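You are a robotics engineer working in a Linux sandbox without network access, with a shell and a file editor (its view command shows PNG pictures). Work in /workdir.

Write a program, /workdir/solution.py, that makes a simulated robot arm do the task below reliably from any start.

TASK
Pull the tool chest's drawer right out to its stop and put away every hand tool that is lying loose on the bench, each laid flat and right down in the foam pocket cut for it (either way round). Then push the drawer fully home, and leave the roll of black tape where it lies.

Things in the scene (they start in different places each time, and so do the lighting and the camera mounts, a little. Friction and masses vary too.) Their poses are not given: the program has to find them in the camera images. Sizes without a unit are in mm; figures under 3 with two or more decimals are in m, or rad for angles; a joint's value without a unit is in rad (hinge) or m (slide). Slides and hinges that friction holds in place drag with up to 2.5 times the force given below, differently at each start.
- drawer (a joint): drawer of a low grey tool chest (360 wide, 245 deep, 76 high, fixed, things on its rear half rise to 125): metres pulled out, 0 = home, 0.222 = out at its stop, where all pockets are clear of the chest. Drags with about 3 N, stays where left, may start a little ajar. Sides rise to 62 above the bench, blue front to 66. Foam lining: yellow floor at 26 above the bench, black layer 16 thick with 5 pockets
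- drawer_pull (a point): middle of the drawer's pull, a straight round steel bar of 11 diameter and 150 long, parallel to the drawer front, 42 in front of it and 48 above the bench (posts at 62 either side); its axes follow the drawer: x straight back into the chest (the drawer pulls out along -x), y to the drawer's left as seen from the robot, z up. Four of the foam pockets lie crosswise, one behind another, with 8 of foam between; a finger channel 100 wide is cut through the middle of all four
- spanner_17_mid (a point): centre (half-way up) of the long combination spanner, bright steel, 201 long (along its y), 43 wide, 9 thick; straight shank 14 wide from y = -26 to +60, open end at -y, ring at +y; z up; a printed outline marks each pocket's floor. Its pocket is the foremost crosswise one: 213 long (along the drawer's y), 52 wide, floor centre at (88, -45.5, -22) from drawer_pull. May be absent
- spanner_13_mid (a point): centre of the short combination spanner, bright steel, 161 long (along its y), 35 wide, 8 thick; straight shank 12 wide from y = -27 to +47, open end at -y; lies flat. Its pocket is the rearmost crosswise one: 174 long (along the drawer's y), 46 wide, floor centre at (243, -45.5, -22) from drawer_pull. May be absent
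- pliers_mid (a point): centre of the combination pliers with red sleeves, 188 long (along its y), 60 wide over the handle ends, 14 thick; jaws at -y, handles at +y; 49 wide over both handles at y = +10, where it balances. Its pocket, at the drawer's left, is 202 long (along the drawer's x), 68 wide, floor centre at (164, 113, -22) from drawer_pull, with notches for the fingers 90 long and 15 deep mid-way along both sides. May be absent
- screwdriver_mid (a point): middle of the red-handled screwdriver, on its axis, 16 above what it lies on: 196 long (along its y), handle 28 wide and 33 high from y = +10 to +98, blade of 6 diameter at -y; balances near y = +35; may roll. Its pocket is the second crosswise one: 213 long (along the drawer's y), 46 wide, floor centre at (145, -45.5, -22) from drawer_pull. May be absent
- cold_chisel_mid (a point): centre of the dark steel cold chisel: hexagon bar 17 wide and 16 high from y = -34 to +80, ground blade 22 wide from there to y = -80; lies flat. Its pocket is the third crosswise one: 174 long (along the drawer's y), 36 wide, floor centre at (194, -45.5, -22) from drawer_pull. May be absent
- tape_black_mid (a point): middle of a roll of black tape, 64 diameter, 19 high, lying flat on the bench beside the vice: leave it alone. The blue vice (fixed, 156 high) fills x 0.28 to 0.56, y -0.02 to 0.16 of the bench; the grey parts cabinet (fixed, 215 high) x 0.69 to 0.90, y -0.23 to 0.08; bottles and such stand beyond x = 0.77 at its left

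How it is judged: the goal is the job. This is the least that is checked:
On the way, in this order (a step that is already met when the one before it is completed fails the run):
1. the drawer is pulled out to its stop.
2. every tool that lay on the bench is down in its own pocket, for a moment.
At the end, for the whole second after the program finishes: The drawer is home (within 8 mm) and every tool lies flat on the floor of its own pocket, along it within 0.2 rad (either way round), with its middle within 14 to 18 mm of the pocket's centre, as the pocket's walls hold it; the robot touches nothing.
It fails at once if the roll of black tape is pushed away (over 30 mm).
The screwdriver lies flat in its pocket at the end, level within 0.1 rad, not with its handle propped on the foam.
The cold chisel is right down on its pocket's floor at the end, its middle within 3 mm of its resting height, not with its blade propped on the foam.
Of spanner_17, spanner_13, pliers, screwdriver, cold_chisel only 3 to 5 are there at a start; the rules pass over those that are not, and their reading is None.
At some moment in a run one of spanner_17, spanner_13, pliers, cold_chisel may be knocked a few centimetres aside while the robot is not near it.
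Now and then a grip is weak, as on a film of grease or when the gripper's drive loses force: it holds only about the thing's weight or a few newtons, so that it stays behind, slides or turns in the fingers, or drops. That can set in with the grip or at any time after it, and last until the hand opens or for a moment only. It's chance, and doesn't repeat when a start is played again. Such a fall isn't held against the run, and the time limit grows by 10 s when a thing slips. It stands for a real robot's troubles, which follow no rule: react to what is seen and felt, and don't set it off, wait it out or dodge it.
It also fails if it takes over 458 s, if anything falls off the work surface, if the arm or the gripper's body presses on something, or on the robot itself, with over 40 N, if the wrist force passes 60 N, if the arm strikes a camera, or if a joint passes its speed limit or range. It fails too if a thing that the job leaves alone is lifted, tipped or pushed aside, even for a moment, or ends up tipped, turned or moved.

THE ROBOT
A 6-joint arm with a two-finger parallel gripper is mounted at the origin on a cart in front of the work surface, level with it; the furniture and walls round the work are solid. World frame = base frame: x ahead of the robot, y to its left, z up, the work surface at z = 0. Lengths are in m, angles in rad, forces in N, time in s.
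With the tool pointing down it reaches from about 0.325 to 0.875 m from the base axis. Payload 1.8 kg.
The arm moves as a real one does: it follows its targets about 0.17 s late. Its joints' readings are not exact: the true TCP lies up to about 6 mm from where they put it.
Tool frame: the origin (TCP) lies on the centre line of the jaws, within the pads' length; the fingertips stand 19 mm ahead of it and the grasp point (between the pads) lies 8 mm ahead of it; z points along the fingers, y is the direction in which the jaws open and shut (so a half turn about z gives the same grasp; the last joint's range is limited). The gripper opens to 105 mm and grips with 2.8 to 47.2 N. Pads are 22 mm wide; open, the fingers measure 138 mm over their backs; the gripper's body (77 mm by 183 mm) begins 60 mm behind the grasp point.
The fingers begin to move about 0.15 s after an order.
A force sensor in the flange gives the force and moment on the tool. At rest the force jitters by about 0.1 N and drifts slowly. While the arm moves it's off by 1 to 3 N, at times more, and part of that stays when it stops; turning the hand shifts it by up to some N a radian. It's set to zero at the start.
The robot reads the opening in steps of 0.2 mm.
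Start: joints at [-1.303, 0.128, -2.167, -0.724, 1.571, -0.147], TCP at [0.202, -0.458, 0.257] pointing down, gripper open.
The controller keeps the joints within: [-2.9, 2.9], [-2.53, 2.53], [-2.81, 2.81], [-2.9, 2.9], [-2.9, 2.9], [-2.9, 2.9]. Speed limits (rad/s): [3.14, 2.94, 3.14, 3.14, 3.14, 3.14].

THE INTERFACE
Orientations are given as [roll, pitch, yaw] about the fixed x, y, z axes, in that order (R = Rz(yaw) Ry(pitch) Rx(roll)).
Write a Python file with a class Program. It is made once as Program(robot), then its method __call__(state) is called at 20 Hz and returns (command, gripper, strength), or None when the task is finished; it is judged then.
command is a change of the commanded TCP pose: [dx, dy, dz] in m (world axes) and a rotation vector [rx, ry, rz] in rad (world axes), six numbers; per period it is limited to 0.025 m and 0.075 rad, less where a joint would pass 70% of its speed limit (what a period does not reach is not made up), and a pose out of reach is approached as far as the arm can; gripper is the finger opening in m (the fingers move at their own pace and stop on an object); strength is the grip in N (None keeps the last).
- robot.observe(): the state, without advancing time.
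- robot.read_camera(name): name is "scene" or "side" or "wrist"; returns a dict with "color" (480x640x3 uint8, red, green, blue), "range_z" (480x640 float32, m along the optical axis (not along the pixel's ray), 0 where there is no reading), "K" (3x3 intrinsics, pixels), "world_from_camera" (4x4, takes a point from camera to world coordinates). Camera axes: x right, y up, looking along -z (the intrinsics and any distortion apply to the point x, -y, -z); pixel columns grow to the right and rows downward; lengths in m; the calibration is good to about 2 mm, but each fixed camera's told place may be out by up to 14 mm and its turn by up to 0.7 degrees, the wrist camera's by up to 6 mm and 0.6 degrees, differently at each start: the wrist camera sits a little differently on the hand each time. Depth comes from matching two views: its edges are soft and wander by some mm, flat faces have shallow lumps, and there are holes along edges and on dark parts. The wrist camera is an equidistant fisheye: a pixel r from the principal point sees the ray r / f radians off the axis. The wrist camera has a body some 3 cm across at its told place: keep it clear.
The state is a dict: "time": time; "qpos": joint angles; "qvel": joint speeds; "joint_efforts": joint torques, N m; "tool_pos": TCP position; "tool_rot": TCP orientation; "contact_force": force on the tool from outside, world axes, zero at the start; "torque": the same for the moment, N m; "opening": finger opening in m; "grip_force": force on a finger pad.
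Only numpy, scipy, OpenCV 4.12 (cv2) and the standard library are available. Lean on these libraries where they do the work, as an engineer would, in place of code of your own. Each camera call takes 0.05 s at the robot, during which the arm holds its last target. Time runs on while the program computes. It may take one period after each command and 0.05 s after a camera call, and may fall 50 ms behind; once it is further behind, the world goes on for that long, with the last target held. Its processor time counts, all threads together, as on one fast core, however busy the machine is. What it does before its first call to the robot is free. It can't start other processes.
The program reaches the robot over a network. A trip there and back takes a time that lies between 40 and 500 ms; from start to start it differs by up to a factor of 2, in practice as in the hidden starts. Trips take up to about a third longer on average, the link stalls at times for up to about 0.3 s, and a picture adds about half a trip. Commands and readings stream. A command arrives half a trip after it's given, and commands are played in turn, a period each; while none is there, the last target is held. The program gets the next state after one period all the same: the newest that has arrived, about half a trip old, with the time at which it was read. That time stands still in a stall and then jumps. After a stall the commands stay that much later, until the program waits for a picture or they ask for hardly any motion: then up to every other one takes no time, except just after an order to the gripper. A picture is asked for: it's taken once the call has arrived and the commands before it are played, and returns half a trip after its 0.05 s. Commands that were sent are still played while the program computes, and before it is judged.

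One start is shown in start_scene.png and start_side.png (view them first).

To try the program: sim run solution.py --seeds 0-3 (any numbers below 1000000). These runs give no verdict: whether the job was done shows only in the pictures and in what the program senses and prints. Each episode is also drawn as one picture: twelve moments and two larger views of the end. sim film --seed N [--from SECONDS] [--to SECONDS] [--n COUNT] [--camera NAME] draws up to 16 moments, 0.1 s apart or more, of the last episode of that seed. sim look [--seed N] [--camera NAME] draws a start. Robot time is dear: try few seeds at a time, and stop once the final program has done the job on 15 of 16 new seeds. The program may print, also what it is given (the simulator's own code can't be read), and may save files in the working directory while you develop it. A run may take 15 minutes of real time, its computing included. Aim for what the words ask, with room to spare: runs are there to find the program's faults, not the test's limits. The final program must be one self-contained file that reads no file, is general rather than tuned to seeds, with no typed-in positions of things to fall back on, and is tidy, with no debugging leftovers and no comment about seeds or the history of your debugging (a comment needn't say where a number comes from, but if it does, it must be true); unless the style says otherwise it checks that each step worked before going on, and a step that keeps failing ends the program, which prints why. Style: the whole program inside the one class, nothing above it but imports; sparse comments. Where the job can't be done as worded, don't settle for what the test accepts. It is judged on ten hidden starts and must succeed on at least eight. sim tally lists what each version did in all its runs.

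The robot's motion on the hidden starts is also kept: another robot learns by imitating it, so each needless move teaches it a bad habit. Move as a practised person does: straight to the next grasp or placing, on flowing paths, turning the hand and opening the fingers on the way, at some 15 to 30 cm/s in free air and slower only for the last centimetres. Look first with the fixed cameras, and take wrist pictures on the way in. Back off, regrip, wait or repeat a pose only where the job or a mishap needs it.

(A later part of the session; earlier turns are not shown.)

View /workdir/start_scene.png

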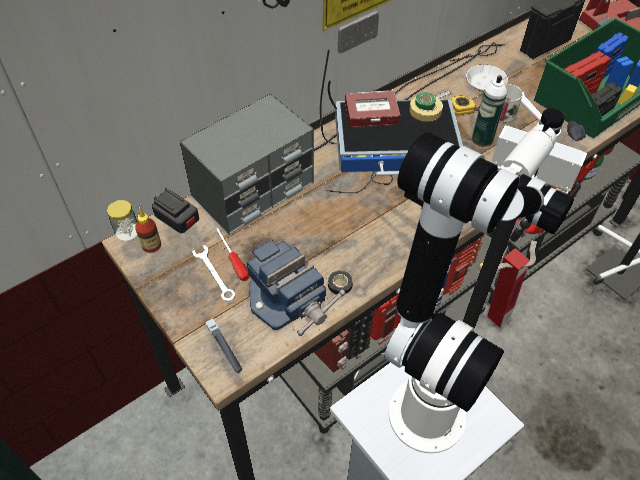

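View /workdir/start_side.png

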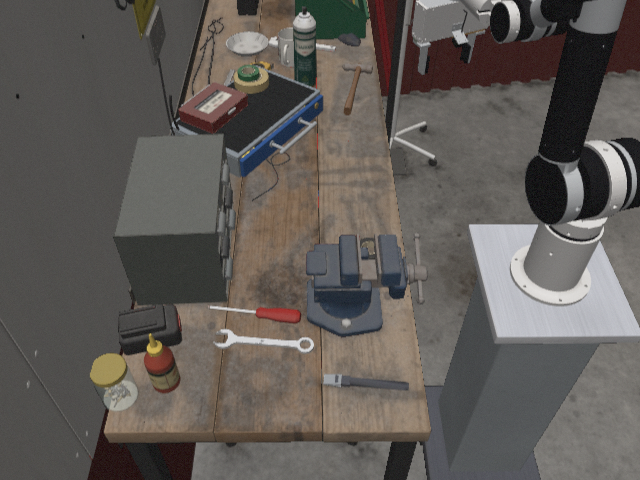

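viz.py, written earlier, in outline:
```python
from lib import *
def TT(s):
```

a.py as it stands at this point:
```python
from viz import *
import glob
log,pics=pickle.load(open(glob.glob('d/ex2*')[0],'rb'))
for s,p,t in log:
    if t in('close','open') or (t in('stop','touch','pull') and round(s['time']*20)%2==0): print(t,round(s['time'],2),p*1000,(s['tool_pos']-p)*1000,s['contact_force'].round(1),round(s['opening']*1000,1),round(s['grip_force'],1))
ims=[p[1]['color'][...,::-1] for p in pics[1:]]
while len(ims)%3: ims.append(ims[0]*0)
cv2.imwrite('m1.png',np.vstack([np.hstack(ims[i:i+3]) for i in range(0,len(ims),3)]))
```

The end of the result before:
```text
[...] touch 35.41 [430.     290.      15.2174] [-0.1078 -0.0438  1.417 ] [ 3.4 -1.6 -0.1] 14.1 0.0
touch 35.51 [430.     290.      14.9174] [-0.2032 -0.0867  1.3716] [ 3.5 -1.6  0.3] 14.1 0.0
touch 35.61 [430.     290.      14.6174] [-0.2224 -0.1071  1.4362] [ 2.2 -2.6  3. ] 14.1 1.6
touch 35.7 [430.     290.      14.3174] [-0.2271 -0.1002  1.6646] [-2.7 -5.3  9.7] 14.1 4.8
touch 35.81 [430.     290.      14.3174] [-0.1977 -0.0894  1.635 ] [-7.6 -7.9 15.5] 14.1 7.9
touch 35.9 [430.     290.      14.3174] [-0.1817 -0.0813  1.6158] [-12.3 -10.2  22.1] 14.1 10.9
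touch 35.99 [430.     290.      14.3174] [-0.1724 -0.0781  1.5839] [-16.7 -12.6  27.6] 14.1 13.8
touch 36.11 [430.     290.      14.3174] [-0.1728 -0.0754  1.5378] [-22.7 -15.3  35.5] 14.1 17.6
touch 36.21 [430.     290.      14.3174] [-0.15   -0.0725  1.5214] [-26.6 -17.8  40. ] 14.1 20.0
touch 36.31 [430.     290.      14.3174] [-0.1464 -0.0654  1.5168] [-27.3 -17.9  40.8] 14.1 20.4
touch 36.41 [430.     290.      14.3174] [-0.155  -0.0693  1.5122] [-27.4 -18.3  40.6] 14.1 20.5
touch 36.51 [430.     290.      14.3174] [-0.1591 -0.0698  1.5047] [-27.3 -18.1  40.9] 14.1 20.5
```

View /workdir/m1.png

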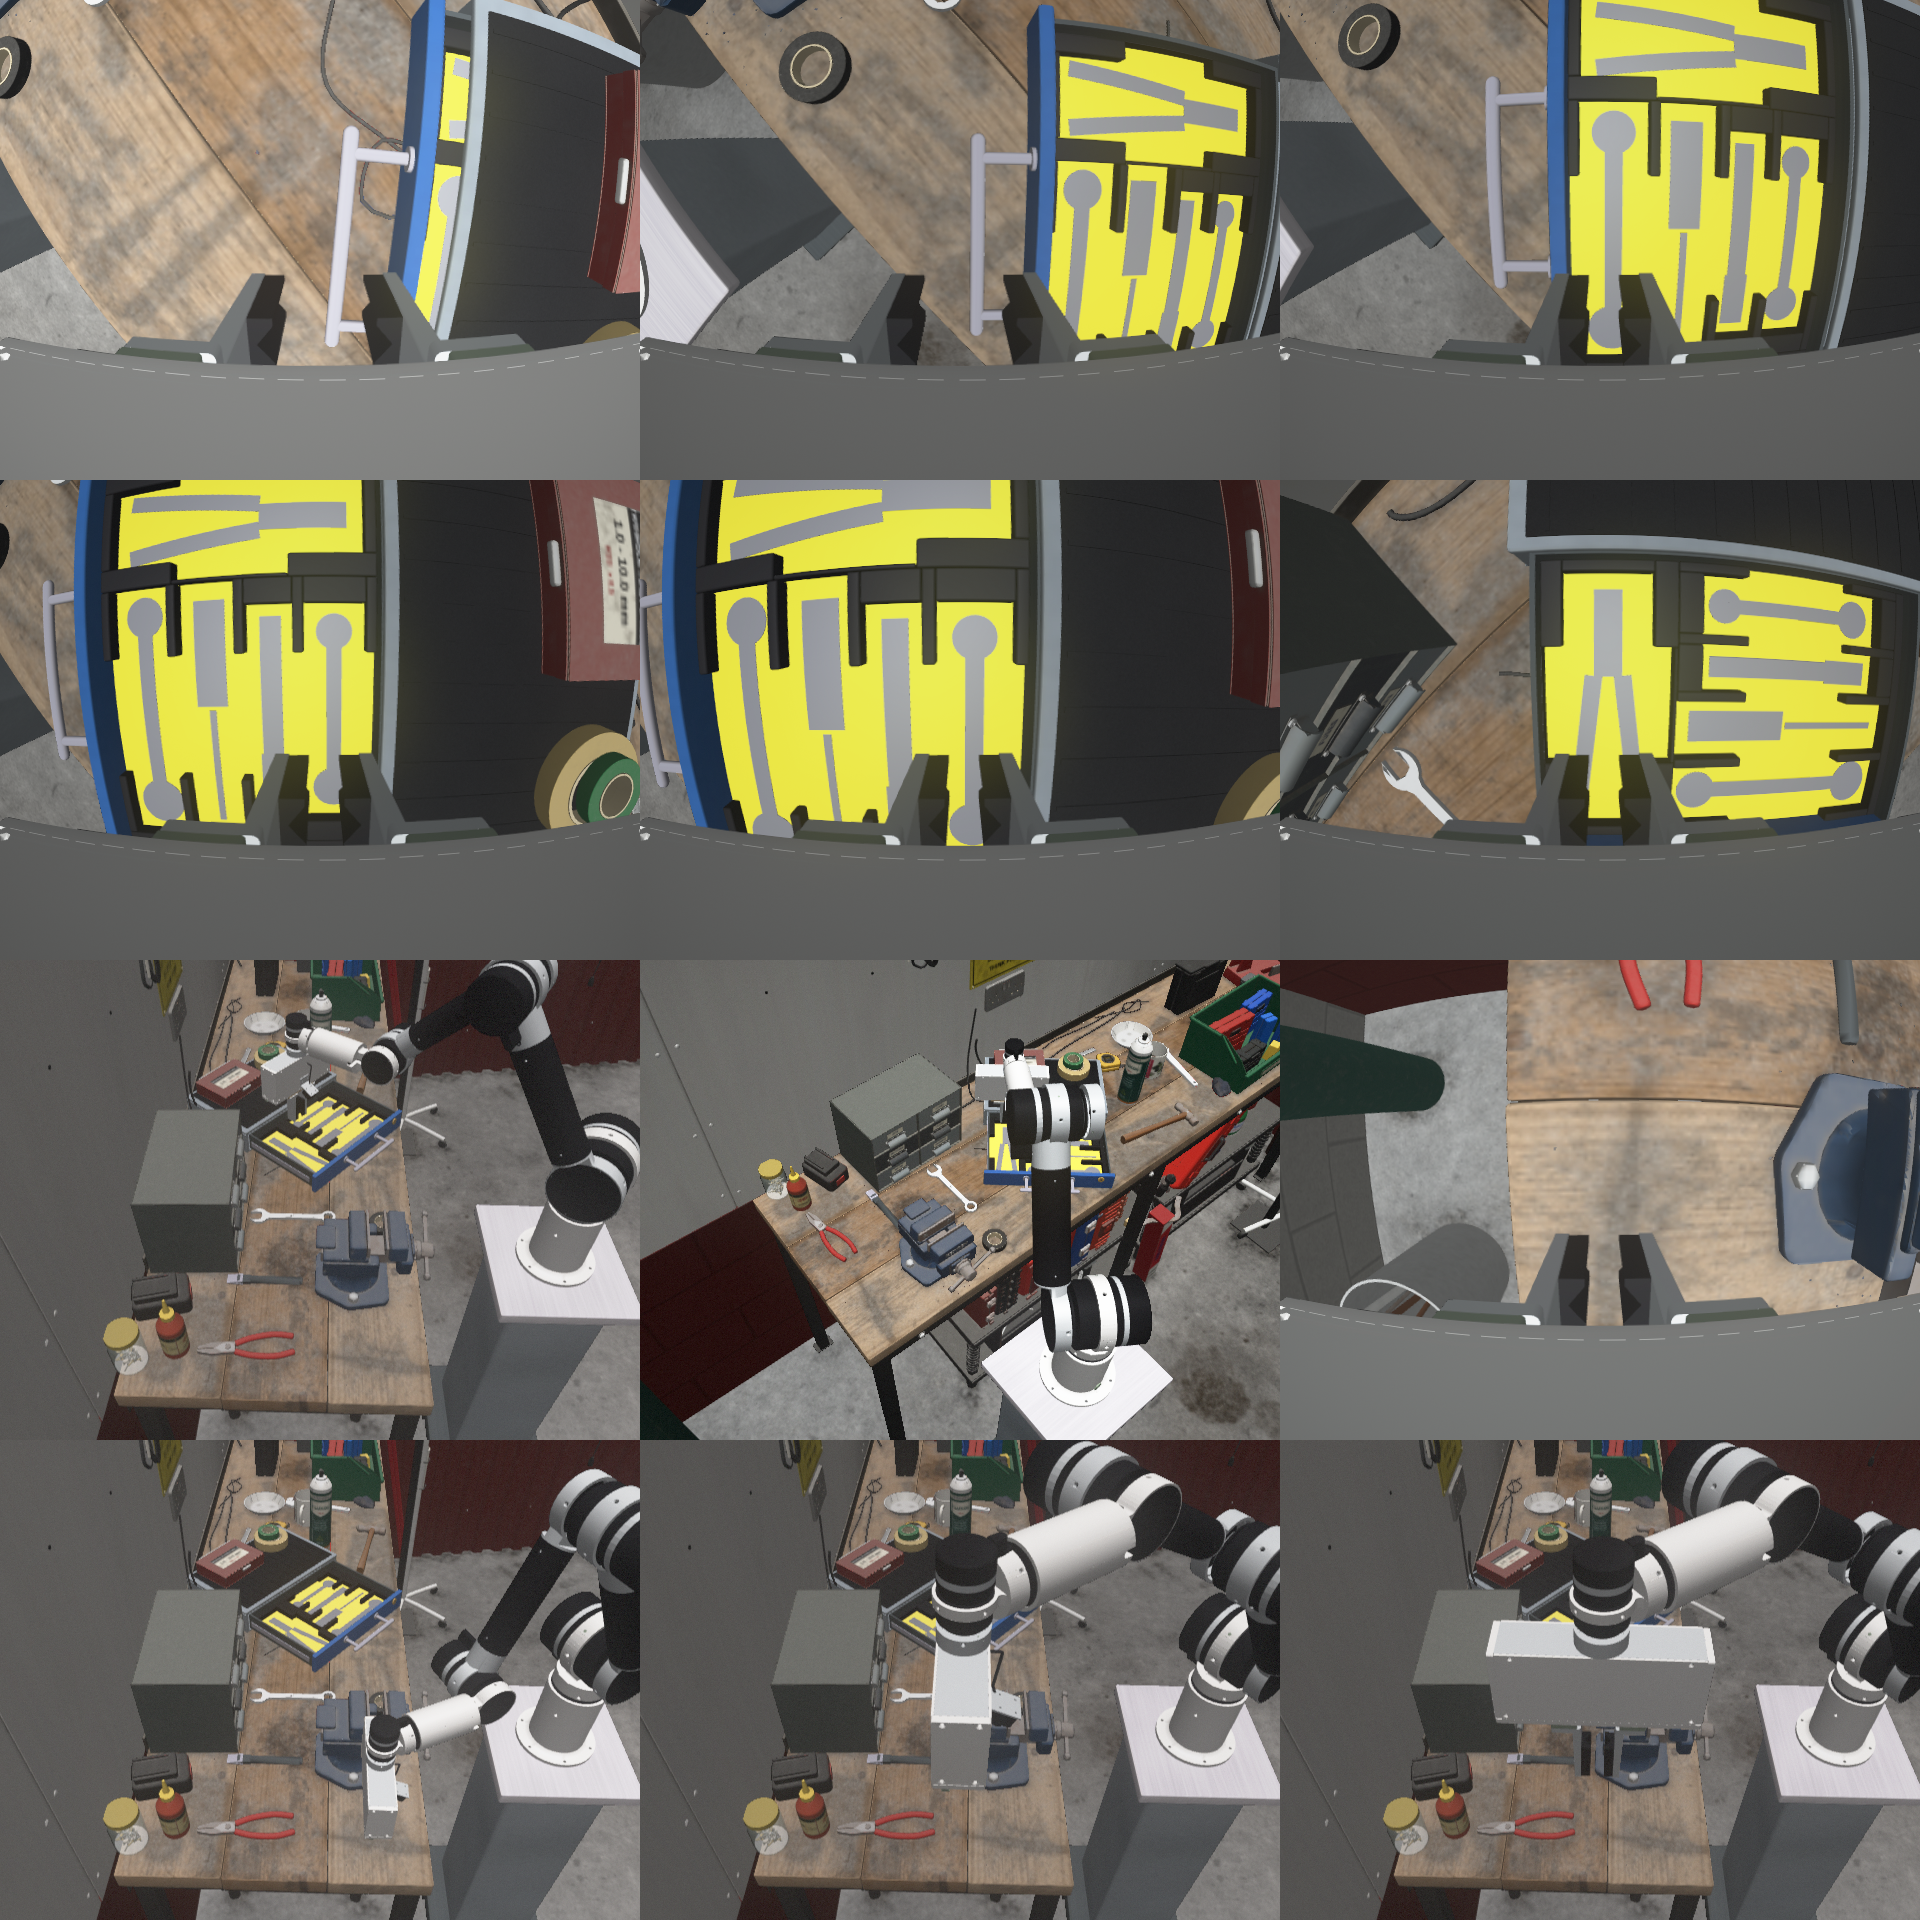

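```bash
cd /workdir; cat > a.py <<'E'
from viz import *
import glob
log,pics=pickle.load(open(glob.glob('d/ex2*')[0],'rb'))
for s,p,t in log:
    if 14.7<s['time']<17.5 or 12.7<s['time']<13: print(t,round(s['time'],2),p*1000,(s['tool_pos']-p)*1000,s['tool_rot'],s['contact_force'].round(1),s['torque'].round(2),round(s['opening']*1000,1))
for n,c,s,p,y in pics: print(n,s['time'],(s['tool_pos']-p)*1000,s['tool_rot'],y)
ims=[]
for k in (-2,-1):
    n,c,s,p,y=pics[k];W=cloud(c).reshape(-1,3);W=W[np.isfinite(W[:,0])];T=TT(s);P=(W-T[:3,3])@T[:3,:3];P=P[(abs(P[:,0])<.13)&(abs(P[:,1])<.13)];P[:,2]*=-1
    ims.append(np.hstack([scat(P,0,2,(-.12,-.04),(.12,.26),.00049),scat(P,1,2,(-.12,-.04),(.12,.26),.00049),cv2.resize(c['color'][150:380,230:470,::-1],(640,612))]))
cv2.imwrite('m1.png',np.vstack(ims))
E
python3 a.py
```

View /workdir/m1.png

```text
stop 12.74 [ 389.7653 -267.74     51.355 ] [ 7.9442 -4.307   1.3079] [3.1283 0.0097 0.8832] [  4.5 -11.8   8.4] [-2.17  0.16 -0.07] 10.7
stop 12.78 [ 389.5341 -267.5488   51.355 ] [ 8.0231 -4.374   1.322 ] [3.1283 0.0097 0.8832] [  4.6 -11.6   8.4] [-2.16  0.14 -0.08] 10.7
stop 12.84 [ 389.3029 -267.3576   51.355 ] [ 8.2103 -4.5556  1.3837] [3.1278 0.0097 0.8833] [ 10.4 -16.    0.5] [-2.87 -0.89 -0.07] 10.9
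stop 12.89 [ 389.0717 -267.1664   51.355 ] [ 8.4145 -4.7251  1.4057] [3.1277 0.0096 0.8836] [ 13.1 -17.3  -3.5] [-3.17 -1.35 -0.05] 10.9
stop 12.94 [ 388.8405 -266.9753   51.355 ] [ 8.6585 -4.9073  1.4555] [3.1274 0.0094 0.8836] [ 14.8 -20.5  -7.6] [-3.64 -1.72 -0.03] 10.9
stop 12.99 [ 388.8405 -266.9753   51.355 ] [ 8.6045 -4.8751  1.4634] [3.1272 0.0091 0.8834] [ 17.8 -21.9 -11. ] [-3.93 -2.15 -0.05] 10.9
open 14.74 [ 390.3819 -268.2497   51.355 ] [ 5.1361 -2.0208  1.4802] [3.127  0.0089 0.883 ] [ 18.8 -22.7 -13.4] [-4.01 -2.37 -0.03] 15.9
open 14.79 [ 390.3819 -268.2497   51.355 ] [ 5.2686 -0.8361  1.1386] [3.1283 0.0047 0.8841] [ 7.5  2.5 -1.3] [ 0.23 -0.27  0.09] 19.1
open 14.83 [ 390.3819 -268.2497   51.355 ] [ 5.4184 -0.5111  1.1122] [3.1284 0.0028 0.8841] [6.8 0.6 0.4] [ 0.06 -0.21  0.08] 24.9
 14.89 [ 390.3819 -268.2497   52.7998] [ 5.033  -0.1845 -0.6183] [3.1298 0.0027 0.8849] [ 6.9 -0.2 -0.2] [-0.01 -0.2   0.08] 32.6
 14.94 [ 390.3819 -268.2497   56.8827] [ 4.1683  0.6417 -5.5401] [3.1338 0.0024 0.8854] [ 6.4  0.  -0.3] [ 0.03 -0.2   0.09] 34.8
 14.99 [ 390.3819 -268.2497   63.227 ] [  3.3971   1.3649 -12.4929] [3.137  0.002  0.8857] [ 6.5  0.7 -0.1] [ 0.05 -0.22  0.09] 35.6
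 15.03 [ 390.3819 -268.2497   71.4558] [  2.9006   1.4963 -20.8085] [3.1382 0.0012 0.8853] [ 6.6  0.6 -0. ] [ 0.02 -0.2   0.09] 35.8
 15.08 [ 390.3819 -268.2497   81.1921] [  2.2861   1.1895 -30.3601] [3.1388 0.0011 0.8841] [ 6.6 -0.2  0.1] [ 0.02 -0.2   0.08] 36.0
 15.13 [ 390.3819 -268.2497   92.0591] [  1.7986   0.8429 -40.983 ] [3.1391 0.0009 0.883 ] [ 7.   0.2 -0.3] [ 0.03 -0.2   0.09] 36.0
 15.19 [ 390.3819 -268.2497  103.6799] [  1.3621   0.4665 -52.3458] [3.1392 0.0007 0.882 ] [ 6.8  0.1 -0.3] [ 0.04 -0.19  0.08] 36.0
 15.24 [ 390.3819 -268.2497  115.6775] [  1.0344   0.1995 -64.21  ] [3.1394 0.0006 0.8812] [ 6.7  0.1 -0.2] [ 0.03 -0.19  0.09] 36.0
 15.29 [ 390.3819 -268.2497  127.6752] [  0.7096   0.1265 -76.1901] [3.1401 0.0005 0.8807] [ 6.6  0.4 -0.2] [ 0.04 -0.21  0.08] 36.0
 15.34 [ 390.3819 -268.2497  139.2959] [  0.2537   0.2654 -87.6447] [-3.1412  0.0003  0.8803] [ 7.2  0.  -0.1] [ 0.03 -0.19  0.08] 36.0
 15.39 [ 390.3819 -268.2497  150.1629] [ -0.3505   0.6129 -97.5073] [-3.1382  0.      0.88  ] [ 7.1 -0.  -0.3] [ 0.02 -0.19  0.07] 36.0
 15.44 [ 390.3819 -268.2497  159.8992] [  -0.9072    0.9771 -104.5407] [-3.1351 -0.0002  0.8798] [ 6.5  0.7 -0.5] [ 0.03 -0.2   0.07] 36.0
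 15.48 [ 390.3819 -268.2497  168.128 ] [  -1.1012    1.1028 -108.7556] [-3.1337 -0.0003  0.8797] [ 5.9  0.2 -0.9] [ 0.04 -0.21  0.07] 36.0
 15.54 [ 390.3819 -268.2497  174.4723] [  -1.0953    1.0339 -106.9943] [-3.1331 -0.0003  0.8796] [ 6.4 -0.4 -0.9] [ 0.01 -0.2   0.08] 36.0
 15.59 [ 390.3819 -268.2497  178.5553] [  -0.9288    0.8643 -102.1536] [-3.1335 -0.0003  0.8796] [ 6.9  0.4 -0.6] [ 0.02 -0.22  0.08] 36.0
 15.63 [ 390.3819 -268.2497  180.    ] [ -0.9807   0.9052 -95.198 ] [-3.1337 -0.0003  0.8796] [ 6.4 -0.4 -0.3] [ 0.01 -0.21  0.08] 36.0
 15.69 [ 390.3819 -268.2497  180.    ] [ -1.5288   1.427  -82.5917] [-3.133  -0.0004  0.8795] [5.6 0.2 0.4] [ 0.02 -0.21  0.07] 36.0
 15.74 [ 390.3819 -268.2497  180.    ] [ -2.5891   2.4332 -71.6307] [-3.1312 -0.0005  0.8796] [ 6.3 -0.3 -0.9] [ 0.04 -0.22  0.09] 36.0
 15.79 [ 390.3819 -268.2497  180.    ] [ -3.4255   3.2415 -60.4667] [-3.1298 -0.0006  0.8796] [ 5.8  0.5 -0.2] [ 0.05 -0.19  0.09] 36.0
 15.84 [ 390.3819 -268.2497  180.    ] [ -3.3909   3.2082 -48.8139] [-3.1312 -0.0005  0.8796] [ 5.6  0.6 -0.5] [ 0.03 -0.21  0.07] 36.0
 15.88 [ 390.3819 -268.2497  180.    ] [ -3.2016   3.0001 -41.1759] [-3.1328 -0.0004  0.8796] [ 7.3 -0.1  0.5] [ 0.03 -0.2   0.08] 36.0
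 15.94 [ 390.3819 -268.2497  180.    ] [ -2.8556   2.7064 -27.1522] [-3.1359 -0.0002  0.8796] [ 6.7  0.1 -0. ] [ 0.05 -0.21  0.08] 36.0
 15.99 [ 391.152  -270.0355  179.8032] [ -3.4744   4.342  -18.0203] [-3.138  -0.0001  0.8796] [ 6.3 -0.1  0.1] [ 0.03 -0.21  0.09] 36.0
 16.54 [ 393.2813 -274.9725  179.2593] [-3.4168  7.212   0.2832] [-3.1406  0.0001  0.8796] [ 6.4  0.3 -0.1] [ 0.03 -0.2   0.07] 36.0
 16.6 [ 396.498  -282.4305  178.4375] [-6.5091 14.536   1.2388] [-3.1409  0.0002  0.8802] [ 6.5  0.4 -0.1] [ 0.04 -0.2   0.08] 36.0
 16.64 [ 400.5301 -291.7793  177.4074] [-10.4828  23.8217   2.3324] [-3.1411  0.0002  0.8802] [ 6.7  0.2 -0. ] [ 0.04 -0.19  0.07] 36.0
 16.7 [ 405.1058 -302.3886  176.2384] [-14.9656  34.3515   3.5992] [-3.1413  0.0002  0.8802] [6.6 0.5 0.1] [ 0.04 -0.18  0.07] 36.0
 16.75 [ 409.9534 -313.6282  175.    ] [-19.7546  45.5484   4.8684] [-3.1414  0.0002  0.8802] [6.3 0.3 0.2] [ 0.04 -0.19  0.07] 36.0
 16.8 [ 414.801  -324.8678  173.7616] [-24.5673  56.7584   6.1642] [-3.1416  0.0002  0.8802] [ 6.4  0.4 -0.1] [ 0.05 -0.2   0.08] 36.0
 16.85 [ 419.3767 -335.4771  172.5926] [-29.1153  67.33     7.3539] [-3.1416  0.0002  0.8802] [ 6.4  0.3 -0.1] [ 0.05 -0.2   0.07] 36.0
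 16.9 [ 423.4088 -344.8259  171.5625] [-32.8252  76.5583   8.5968] [ 3.1411 -0.0004  0.8802] [ 6.2  0.6 -0.2] [ 0.05 -0.18  0.07] 36.0
 16.95 [ 426.6255 -352.2839  170.7407] [-35.2796  82.6588  10.2663] [ 3.1392 -0.0004  0.881 ] [6.1 1.6 0.3] [ 0.09 -0.16  0.06] 35.8
 17.0 [ 428.7548 -357.2209  170.1968] [-35.7615  84.2811  11.7635] [ 3.1364 -0.0002  0.8813] [5.9 1.5 0.4] [ 0.1  -0.16  0.07] 30.8
 17.05 [ 429.525  -359.0067  170.    ] [-33.9986  80.7185  12.2567] [ 3.1346 -0.      0.8815] [7.  1.8 1. ] [ 0.11 -0.17  0.07] 22.7
 17.1 [ 429.525  -359.0067  170.    ] [-30.8227  73.5921  11.6811] [3.1343 0.0001 0.8813] [6.4 0.4 0.1] [ 0.06 -0.18  0.07] 17.1
 17.15 [ 429.525  -359.0067  170.    ] [-27.5364  65.8134  10.3366] [3.1354 0.     0.881 ] [6.3 1.  0.2] [ 0.06 -0.17  0.08] 15.1
 17.2 [ 429.525  -359.0067  170.    ] [-23.964   57.2411   8.8292] [ 3.1368 -0.0001  0.8808] [6.7 1.3 0.9] [ 0.07 -0.18  0.06] 14.5
 17.25 [ 429.525  -359.0067  170.    ] [-19.8785  47.6959   7.4898] [ 3.1375 -0.0001  0.8807] [6.8 0.  0.3] [ 0.07 -0.18  0.07] 14.1
 17.3 [ 429.525  -359.0067  170.    ] [-15.5824  37.6231   6.1925] [ 3.1379 -0.0001  0.8804] [6.1 1.2 0.2] [ 0.04 -0.19  0.1 ] 14.1
 17.35 [ 429.525  -359.0067  170.    ] [-11.424   27.7707   4.8123] [ 3.1383 -0.0001  0.88  ] [6.9 0.6 0.9] [ 0.02 -0.2   0.07] 14.1
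 17.4 [ 430.4828 -359.7987  170.    ] [-8.7145 19.6778  3.3415] [ 3.1391 -0.0002  0.8796] [ 7.  -0.5  0.2] [ 0.01 -0.21  0.06] 14.1
wrist 0.3417 [-0.016  -0.0101  0.0011] [-3.1413  0.0021 -1.156 ] -1.1559907810077517
wrist 5.475 [ 0.0003  0.0699 -0.1106] [-3.1416 -0.      0.96  ] 0.9600000000000002
wrist 16.5083 [-0.6245  0.5761 -0.5676] [-3.1403  0.0001  0.8796] 0.8798885305778126
wrist 17.8917 [0.1462 0.1867 0.9287] [ 3.1398 -0.0003  0.88  ] 0.8798885305778126
wrist 19.65 [-0.5851 -0.3736 -0.3454] [-3.1412 -0.0006  0.8794] 0.8798885305778126
wrist 20.925 [ 0.2117 -0.17    0.1592] [3.1413 0.0002 0.88  ] 0.8798885305778126
wrist 24.3667 [ 0.0509 -0.1492 -0.1882] [ 3.1414 -0.0006 -0.6911] -0.690907796217084
side 24.85 [-0.0631 -0.0622 -0.0997] [ 3.1414 -0.0001 -0.6911] -0.690907796217084
scene 25.3333 [-0.0667 -0.0316 -0.1011] [ 3.1414 -0.     -0.691 ] -0.690907796217084
wrist 31.225 [0.1077 0.2021 0.4194] [-3.1407 -0.0007 -0.0001] 0.0
side 31.7583 [-0.1351  0.1196 -0.4275] [-3.1414  0.0008 -0.    ] 0.0
side 41.1667 [-1.2237 -0.5557  3.2261] [-3.1388 -0.0041  0.0005] 0.0
side 44.6167 [-0.2115  0.2348 -0.0455] [3.1414 0.0001 1.5703] 1.57
```

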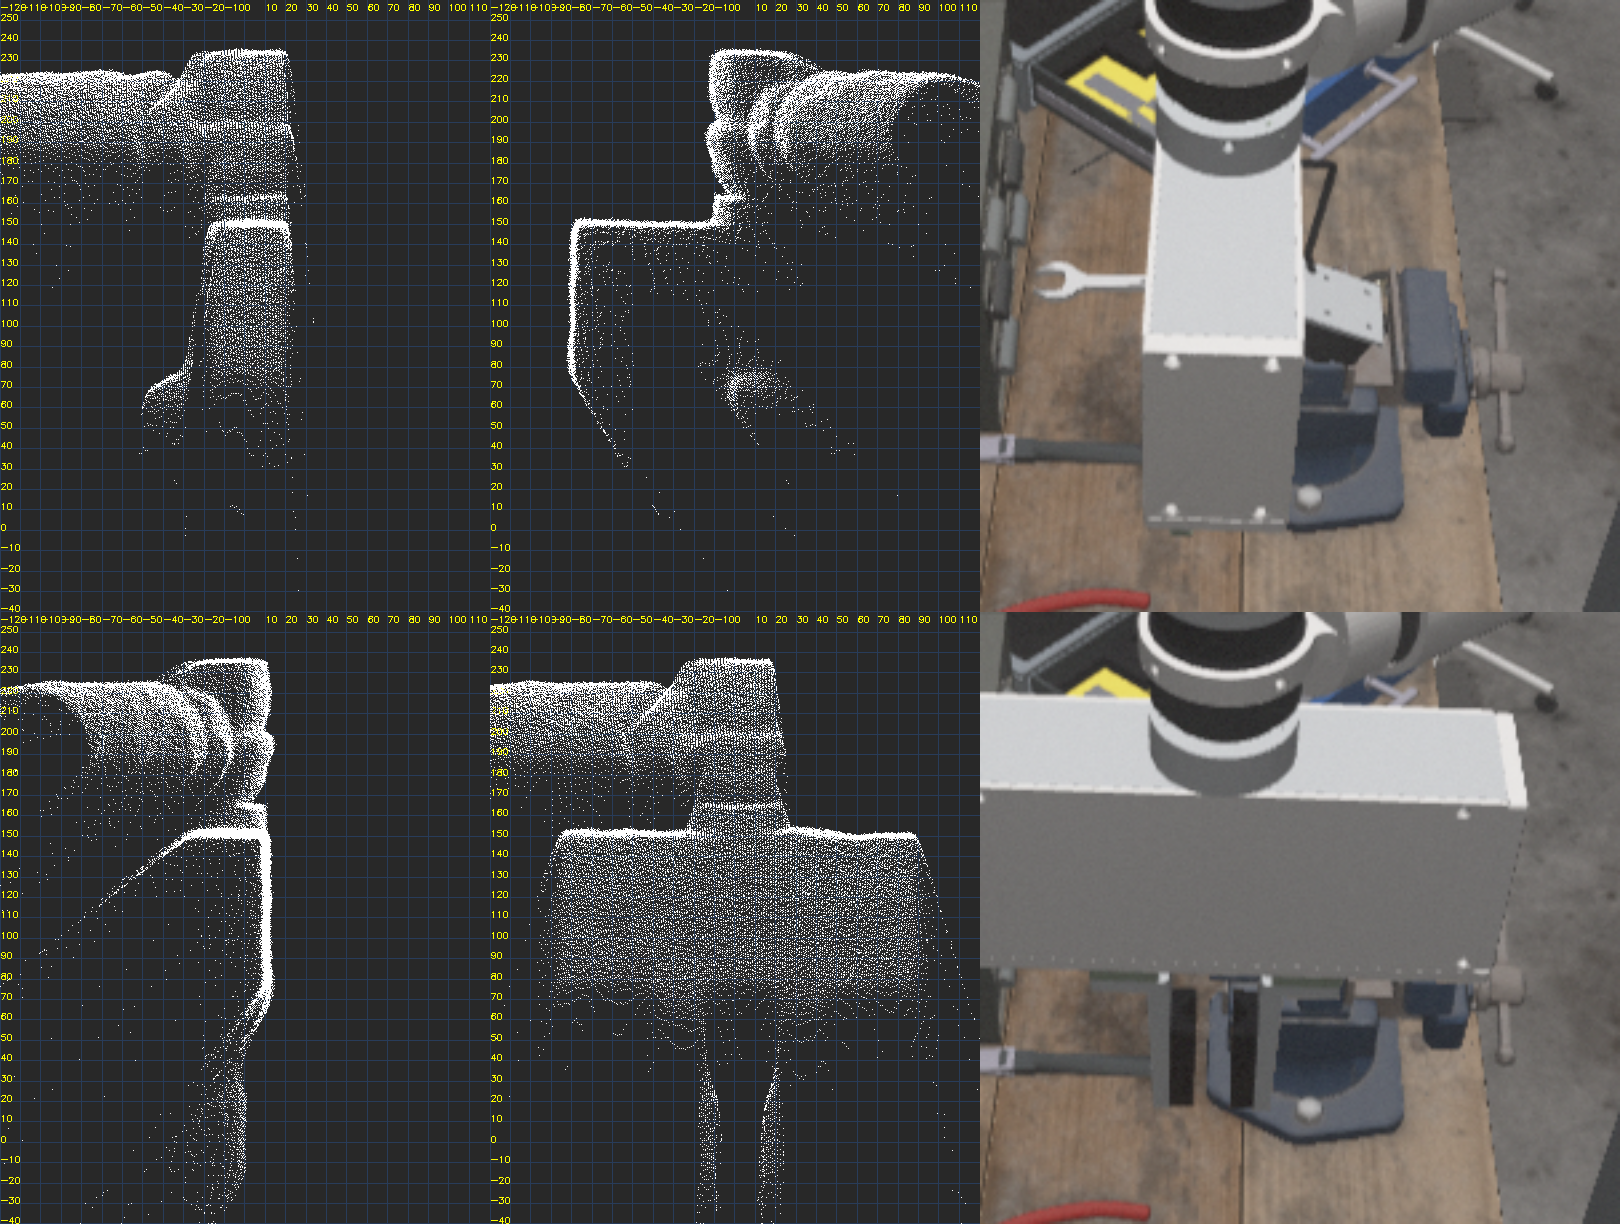

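```bash
cd /workdir; cat > a.py <<'E'
from viz import *
import glob
log,pics=pickle.load(open(glob.glob('d/ex2*')[0],'rb'))
a=.8799-np.pi/2;ex=np.array([np.cos(a),np.sin(a),0]);ey=np.array([-ex[1],ex[0],0]);P0=np.array([.3904,-.2682,-.0045])+ex*.004
rows=[]
for k in (3,6):
    n,c,s,p,y=pics[k];c=dict(c);T=c['world_from_camera'].copy();T[:3,3]-=TT(s)[:3,:3]@[.0011,.00075,.005];c['world_from_camera']=T
    H=cloud(c,True)[...,2]+.0045
    X,Y=np.meshgrid(np.arange(.32,-.02,-.0005),np.arange(.22,-.22,-.0005),indexing='ij');r=[]
    for z,img in ((.026,c['color'][...,::-1].copy()),(.042,hcol(H,.02,.08))):
        uv=proj(c,P0+X[...,None]*ex+Y[...,None]*ey+[0,0,z],True).astype('f4')
        im=cv2.remap(img,uv[...,0],uv[...,1],1)
        im[::20,::5]=255;im[::5,::20]=255
        for cx,cy,lx,ly in ((88,-45.5,52,213),(145,-45.5,46,213),(194,-45.5,36,174),(243,-45.5,46,174),(164,113,202,68),(164,113,90,98),(164,-45.5,204,100)):
            cv2.rectangle(im,(int(440-2*cy-ly),int(640-2*cx-lx)),(int(440-2*cy+ly),int(640-2*cx+lx)),(0,0,255),1)
        r.append(im)
    rows.append(np.hstack(r))
cv2.imwrite('m1.png',np.vstack(rows))
E
python3 a.py
```

View /workdir/m1.png

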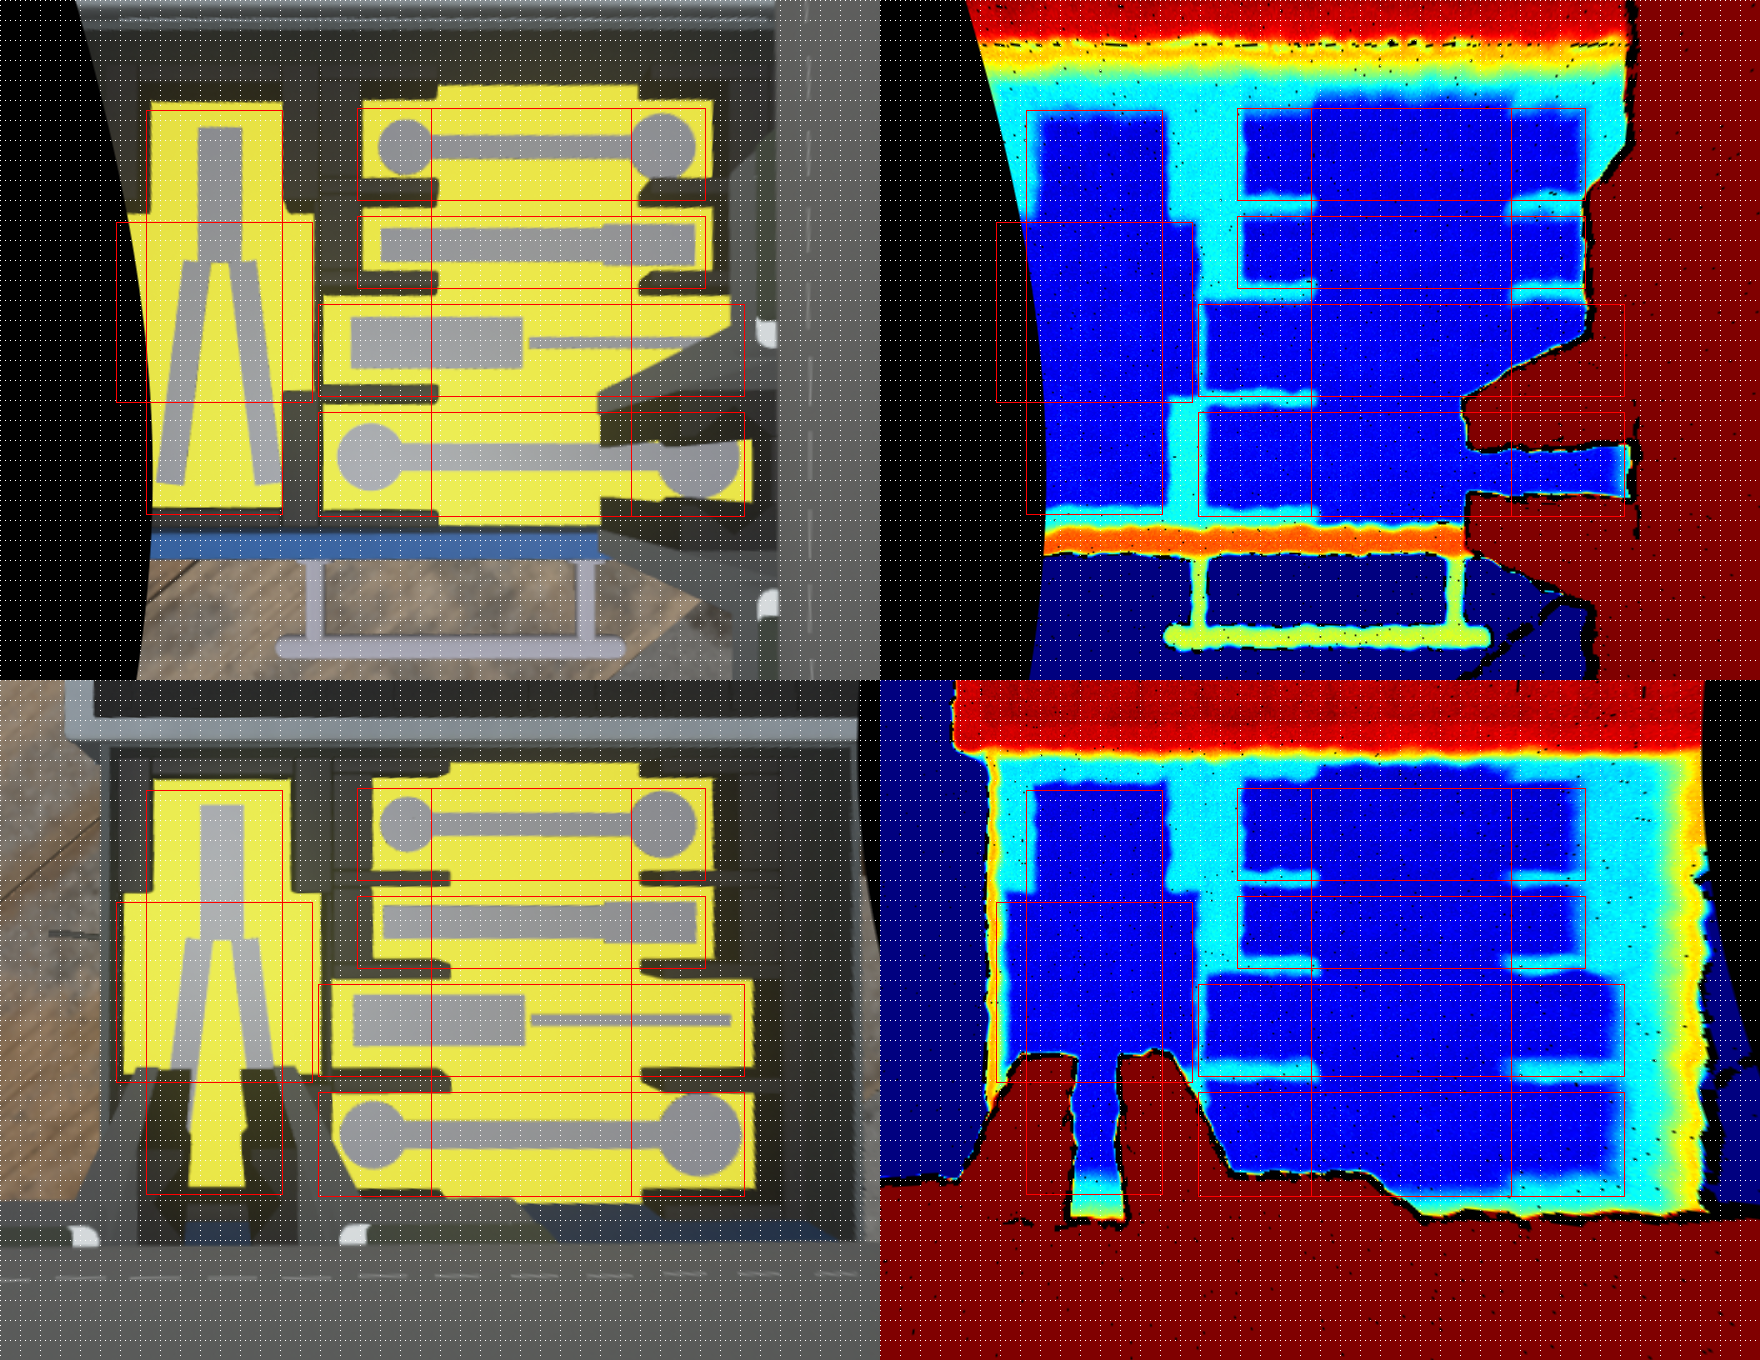

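```bash
cd /workdir; cat > a.py <<'E'
from viz import *
for f,t in (('56',[-2.6,2.9,-2.2]),('704',[-2.3,-3.2,-.3])):
  log,pics=pickle.load(open(f'd/ex1_{f}.pkl','rb'))
  for k in range(3,19,2):
    a,b=pics[k][1],pics[k+1][1];p=pics[k][3];y=pics[k][4];cx,cy=p[0]+.07*np.cos(y),p[1]+.07*np.sin(y)
    z=np.nanmedian(cloud(b,True)[100:250,250:400,2])
    A,B=[ortho(c,z,cx-.06,cx+.06,cy-.06,cy+.06,.0005,True)[...,1].astype('f4') for c in (a,b)]
    print(f,k,'moved',(b['world_from_camera'][:3,3]-a['world_from_camera'][:3,3])*1000,'shift',np.array(cv2.phaseCorrelate(A,B,cv2.createHanningWindow(A.shape[::-1],5))[0])*.5,'dz',(np.nanmedian(cloud(a,True)[100:250,250:400,2])-z)*1000)
  for k in (10,12):
    W=cloud(pics[k][1],True)-TT(pics[k][2])[:3,:3]@t/1000;W=W[:275].reshape(-1,3) if k==12 else W[pics[k][1]['range_z']>.17]
    an=W[(W[:,0]>.48)&(W[:,0]<.56)&(W[:,2]>.129)&(W[:,2]<.14)&(W[:,1]>0)&(W[:,1]<.14)]
    sh=W[(W[:,0]>.47)&(W[:,0]<.56)&(W[:,2]>.11)&(W[:,2]<.125)&((W[:,1]<.03)|(W[:,1]>.11))&(abs(W[:,1]-.07)<.07)]
    print('anvil',np.percentile(an,[1,99],axis=0).ravel(),'sh',np.percentile(sh,[1,99],axis=0).ravel())
    if k==10:
      c=W[(W[:,0]>.66)&(W[:,0]<.72)&(W[:,2]>.03)&(W[:,1]>.045)&(W[:,1]<.1)];print('cab',np.percentile(c,[1,50,99],axis=0).ravel())
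E
python3 a.py
```

```text
56 3 moved [ 1.1673  1.3701 -1.0367] shift [ 0.303  -0.0285] dz 0.027929922555375297
56 5 moved [ -1.9023   1.6773 -14.2009] shift [-0.0083 -0.0449] dz 0.17287024273716922
56 7 moved [2.4301 4.3971 5.3118] shift [-0.0496  0.2914] dz -0.0845041103339772
56 9 moved [ 2.1395  8.8376 -3.3901] shift [0.0982 0.4024] dz 0.05720250202714827
56 11 moved [-14.7395  -8.7529  -0.0571] shift [2.8147 5.2387] dz -1.424708684241438
56 13 moved [6.0898 8.1687 2.3261] shift [0.2915 0.2761] dz 0.010262921615156184
56 15 moved [ -2.4818  -0.7137 -16.2104] shift [0.1627 0.0299] dz 0.1599989873763974
56 17 moved [-10.0021   0.9431   2.7106] shift [-0.0726 -0.0809] dz -0.06785685013060982
anvil [0.499  0.0466 0.129  0.5329 0.0993 0.1308] sh [0.4704 0.0184 0.1106 0.5197 0.1275 0.1235]
cab [0.7007 0.0454 0.0337 0.7041 0.0635 0.1153 0.7189 0.0767 0.1576]
anvil [0.4954 0.0461 0.129  0.529  0.0993 0.1311] sh [0.4706 0.0184 0.1116 0.5165 0.128  0.1239]
704 3 moved [ 1.1631  1.3743 -1.0469] shift [0.3136 0.0328] dz -0.013196787152225387
704 5 moved [ -1.8982   1.6737 -14.2534] shift [ 0.0724 -0.1396] dz 0.0853951724940627
704 7 moved [2.4845 4.3858 4.8678] shift [-0.0523  0.2259] dz -0.0035605408753580647
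704 9 moved [ 2.1339  9.0272 -3.3735] shift [0.4425 0.0605] dz -0.10958339660080418
704 11 moved [-15.8043  -9.0722   0.2912] shift [0.0118 0.6029] dz -1.8064896700702715
704 13 moved [6.1563 8.1396 1.9376] shift [0.0977 0.2368] dz 0.0780859092159858
704 15 moved [ -2.4933  -0.717  -16.1787] shift [0.0875 0.2082] dz 0.00983811813842772
704 17 moved [-9.9898  0.9375  2.6803] shift [ 0.038  -0.3416] dz 0.00041008925910634986
anvil [0.4985 0.0241 0.129  0.5318 0.0952 0.1333] sh [0.4704 0.0168 0.1108 0.5196 0.1264 0.1226]
cab [0.7014 0.0453 0.0334 0.7057 0.0622 0.1128 0.7188 0.0756 0.159 ]
anvil [0.4971 0.047  0.129  0.5294 0.0988 0.1303] sh [0.4702 0.0178 0.1114 0.517  0.1281 0.1224]
```

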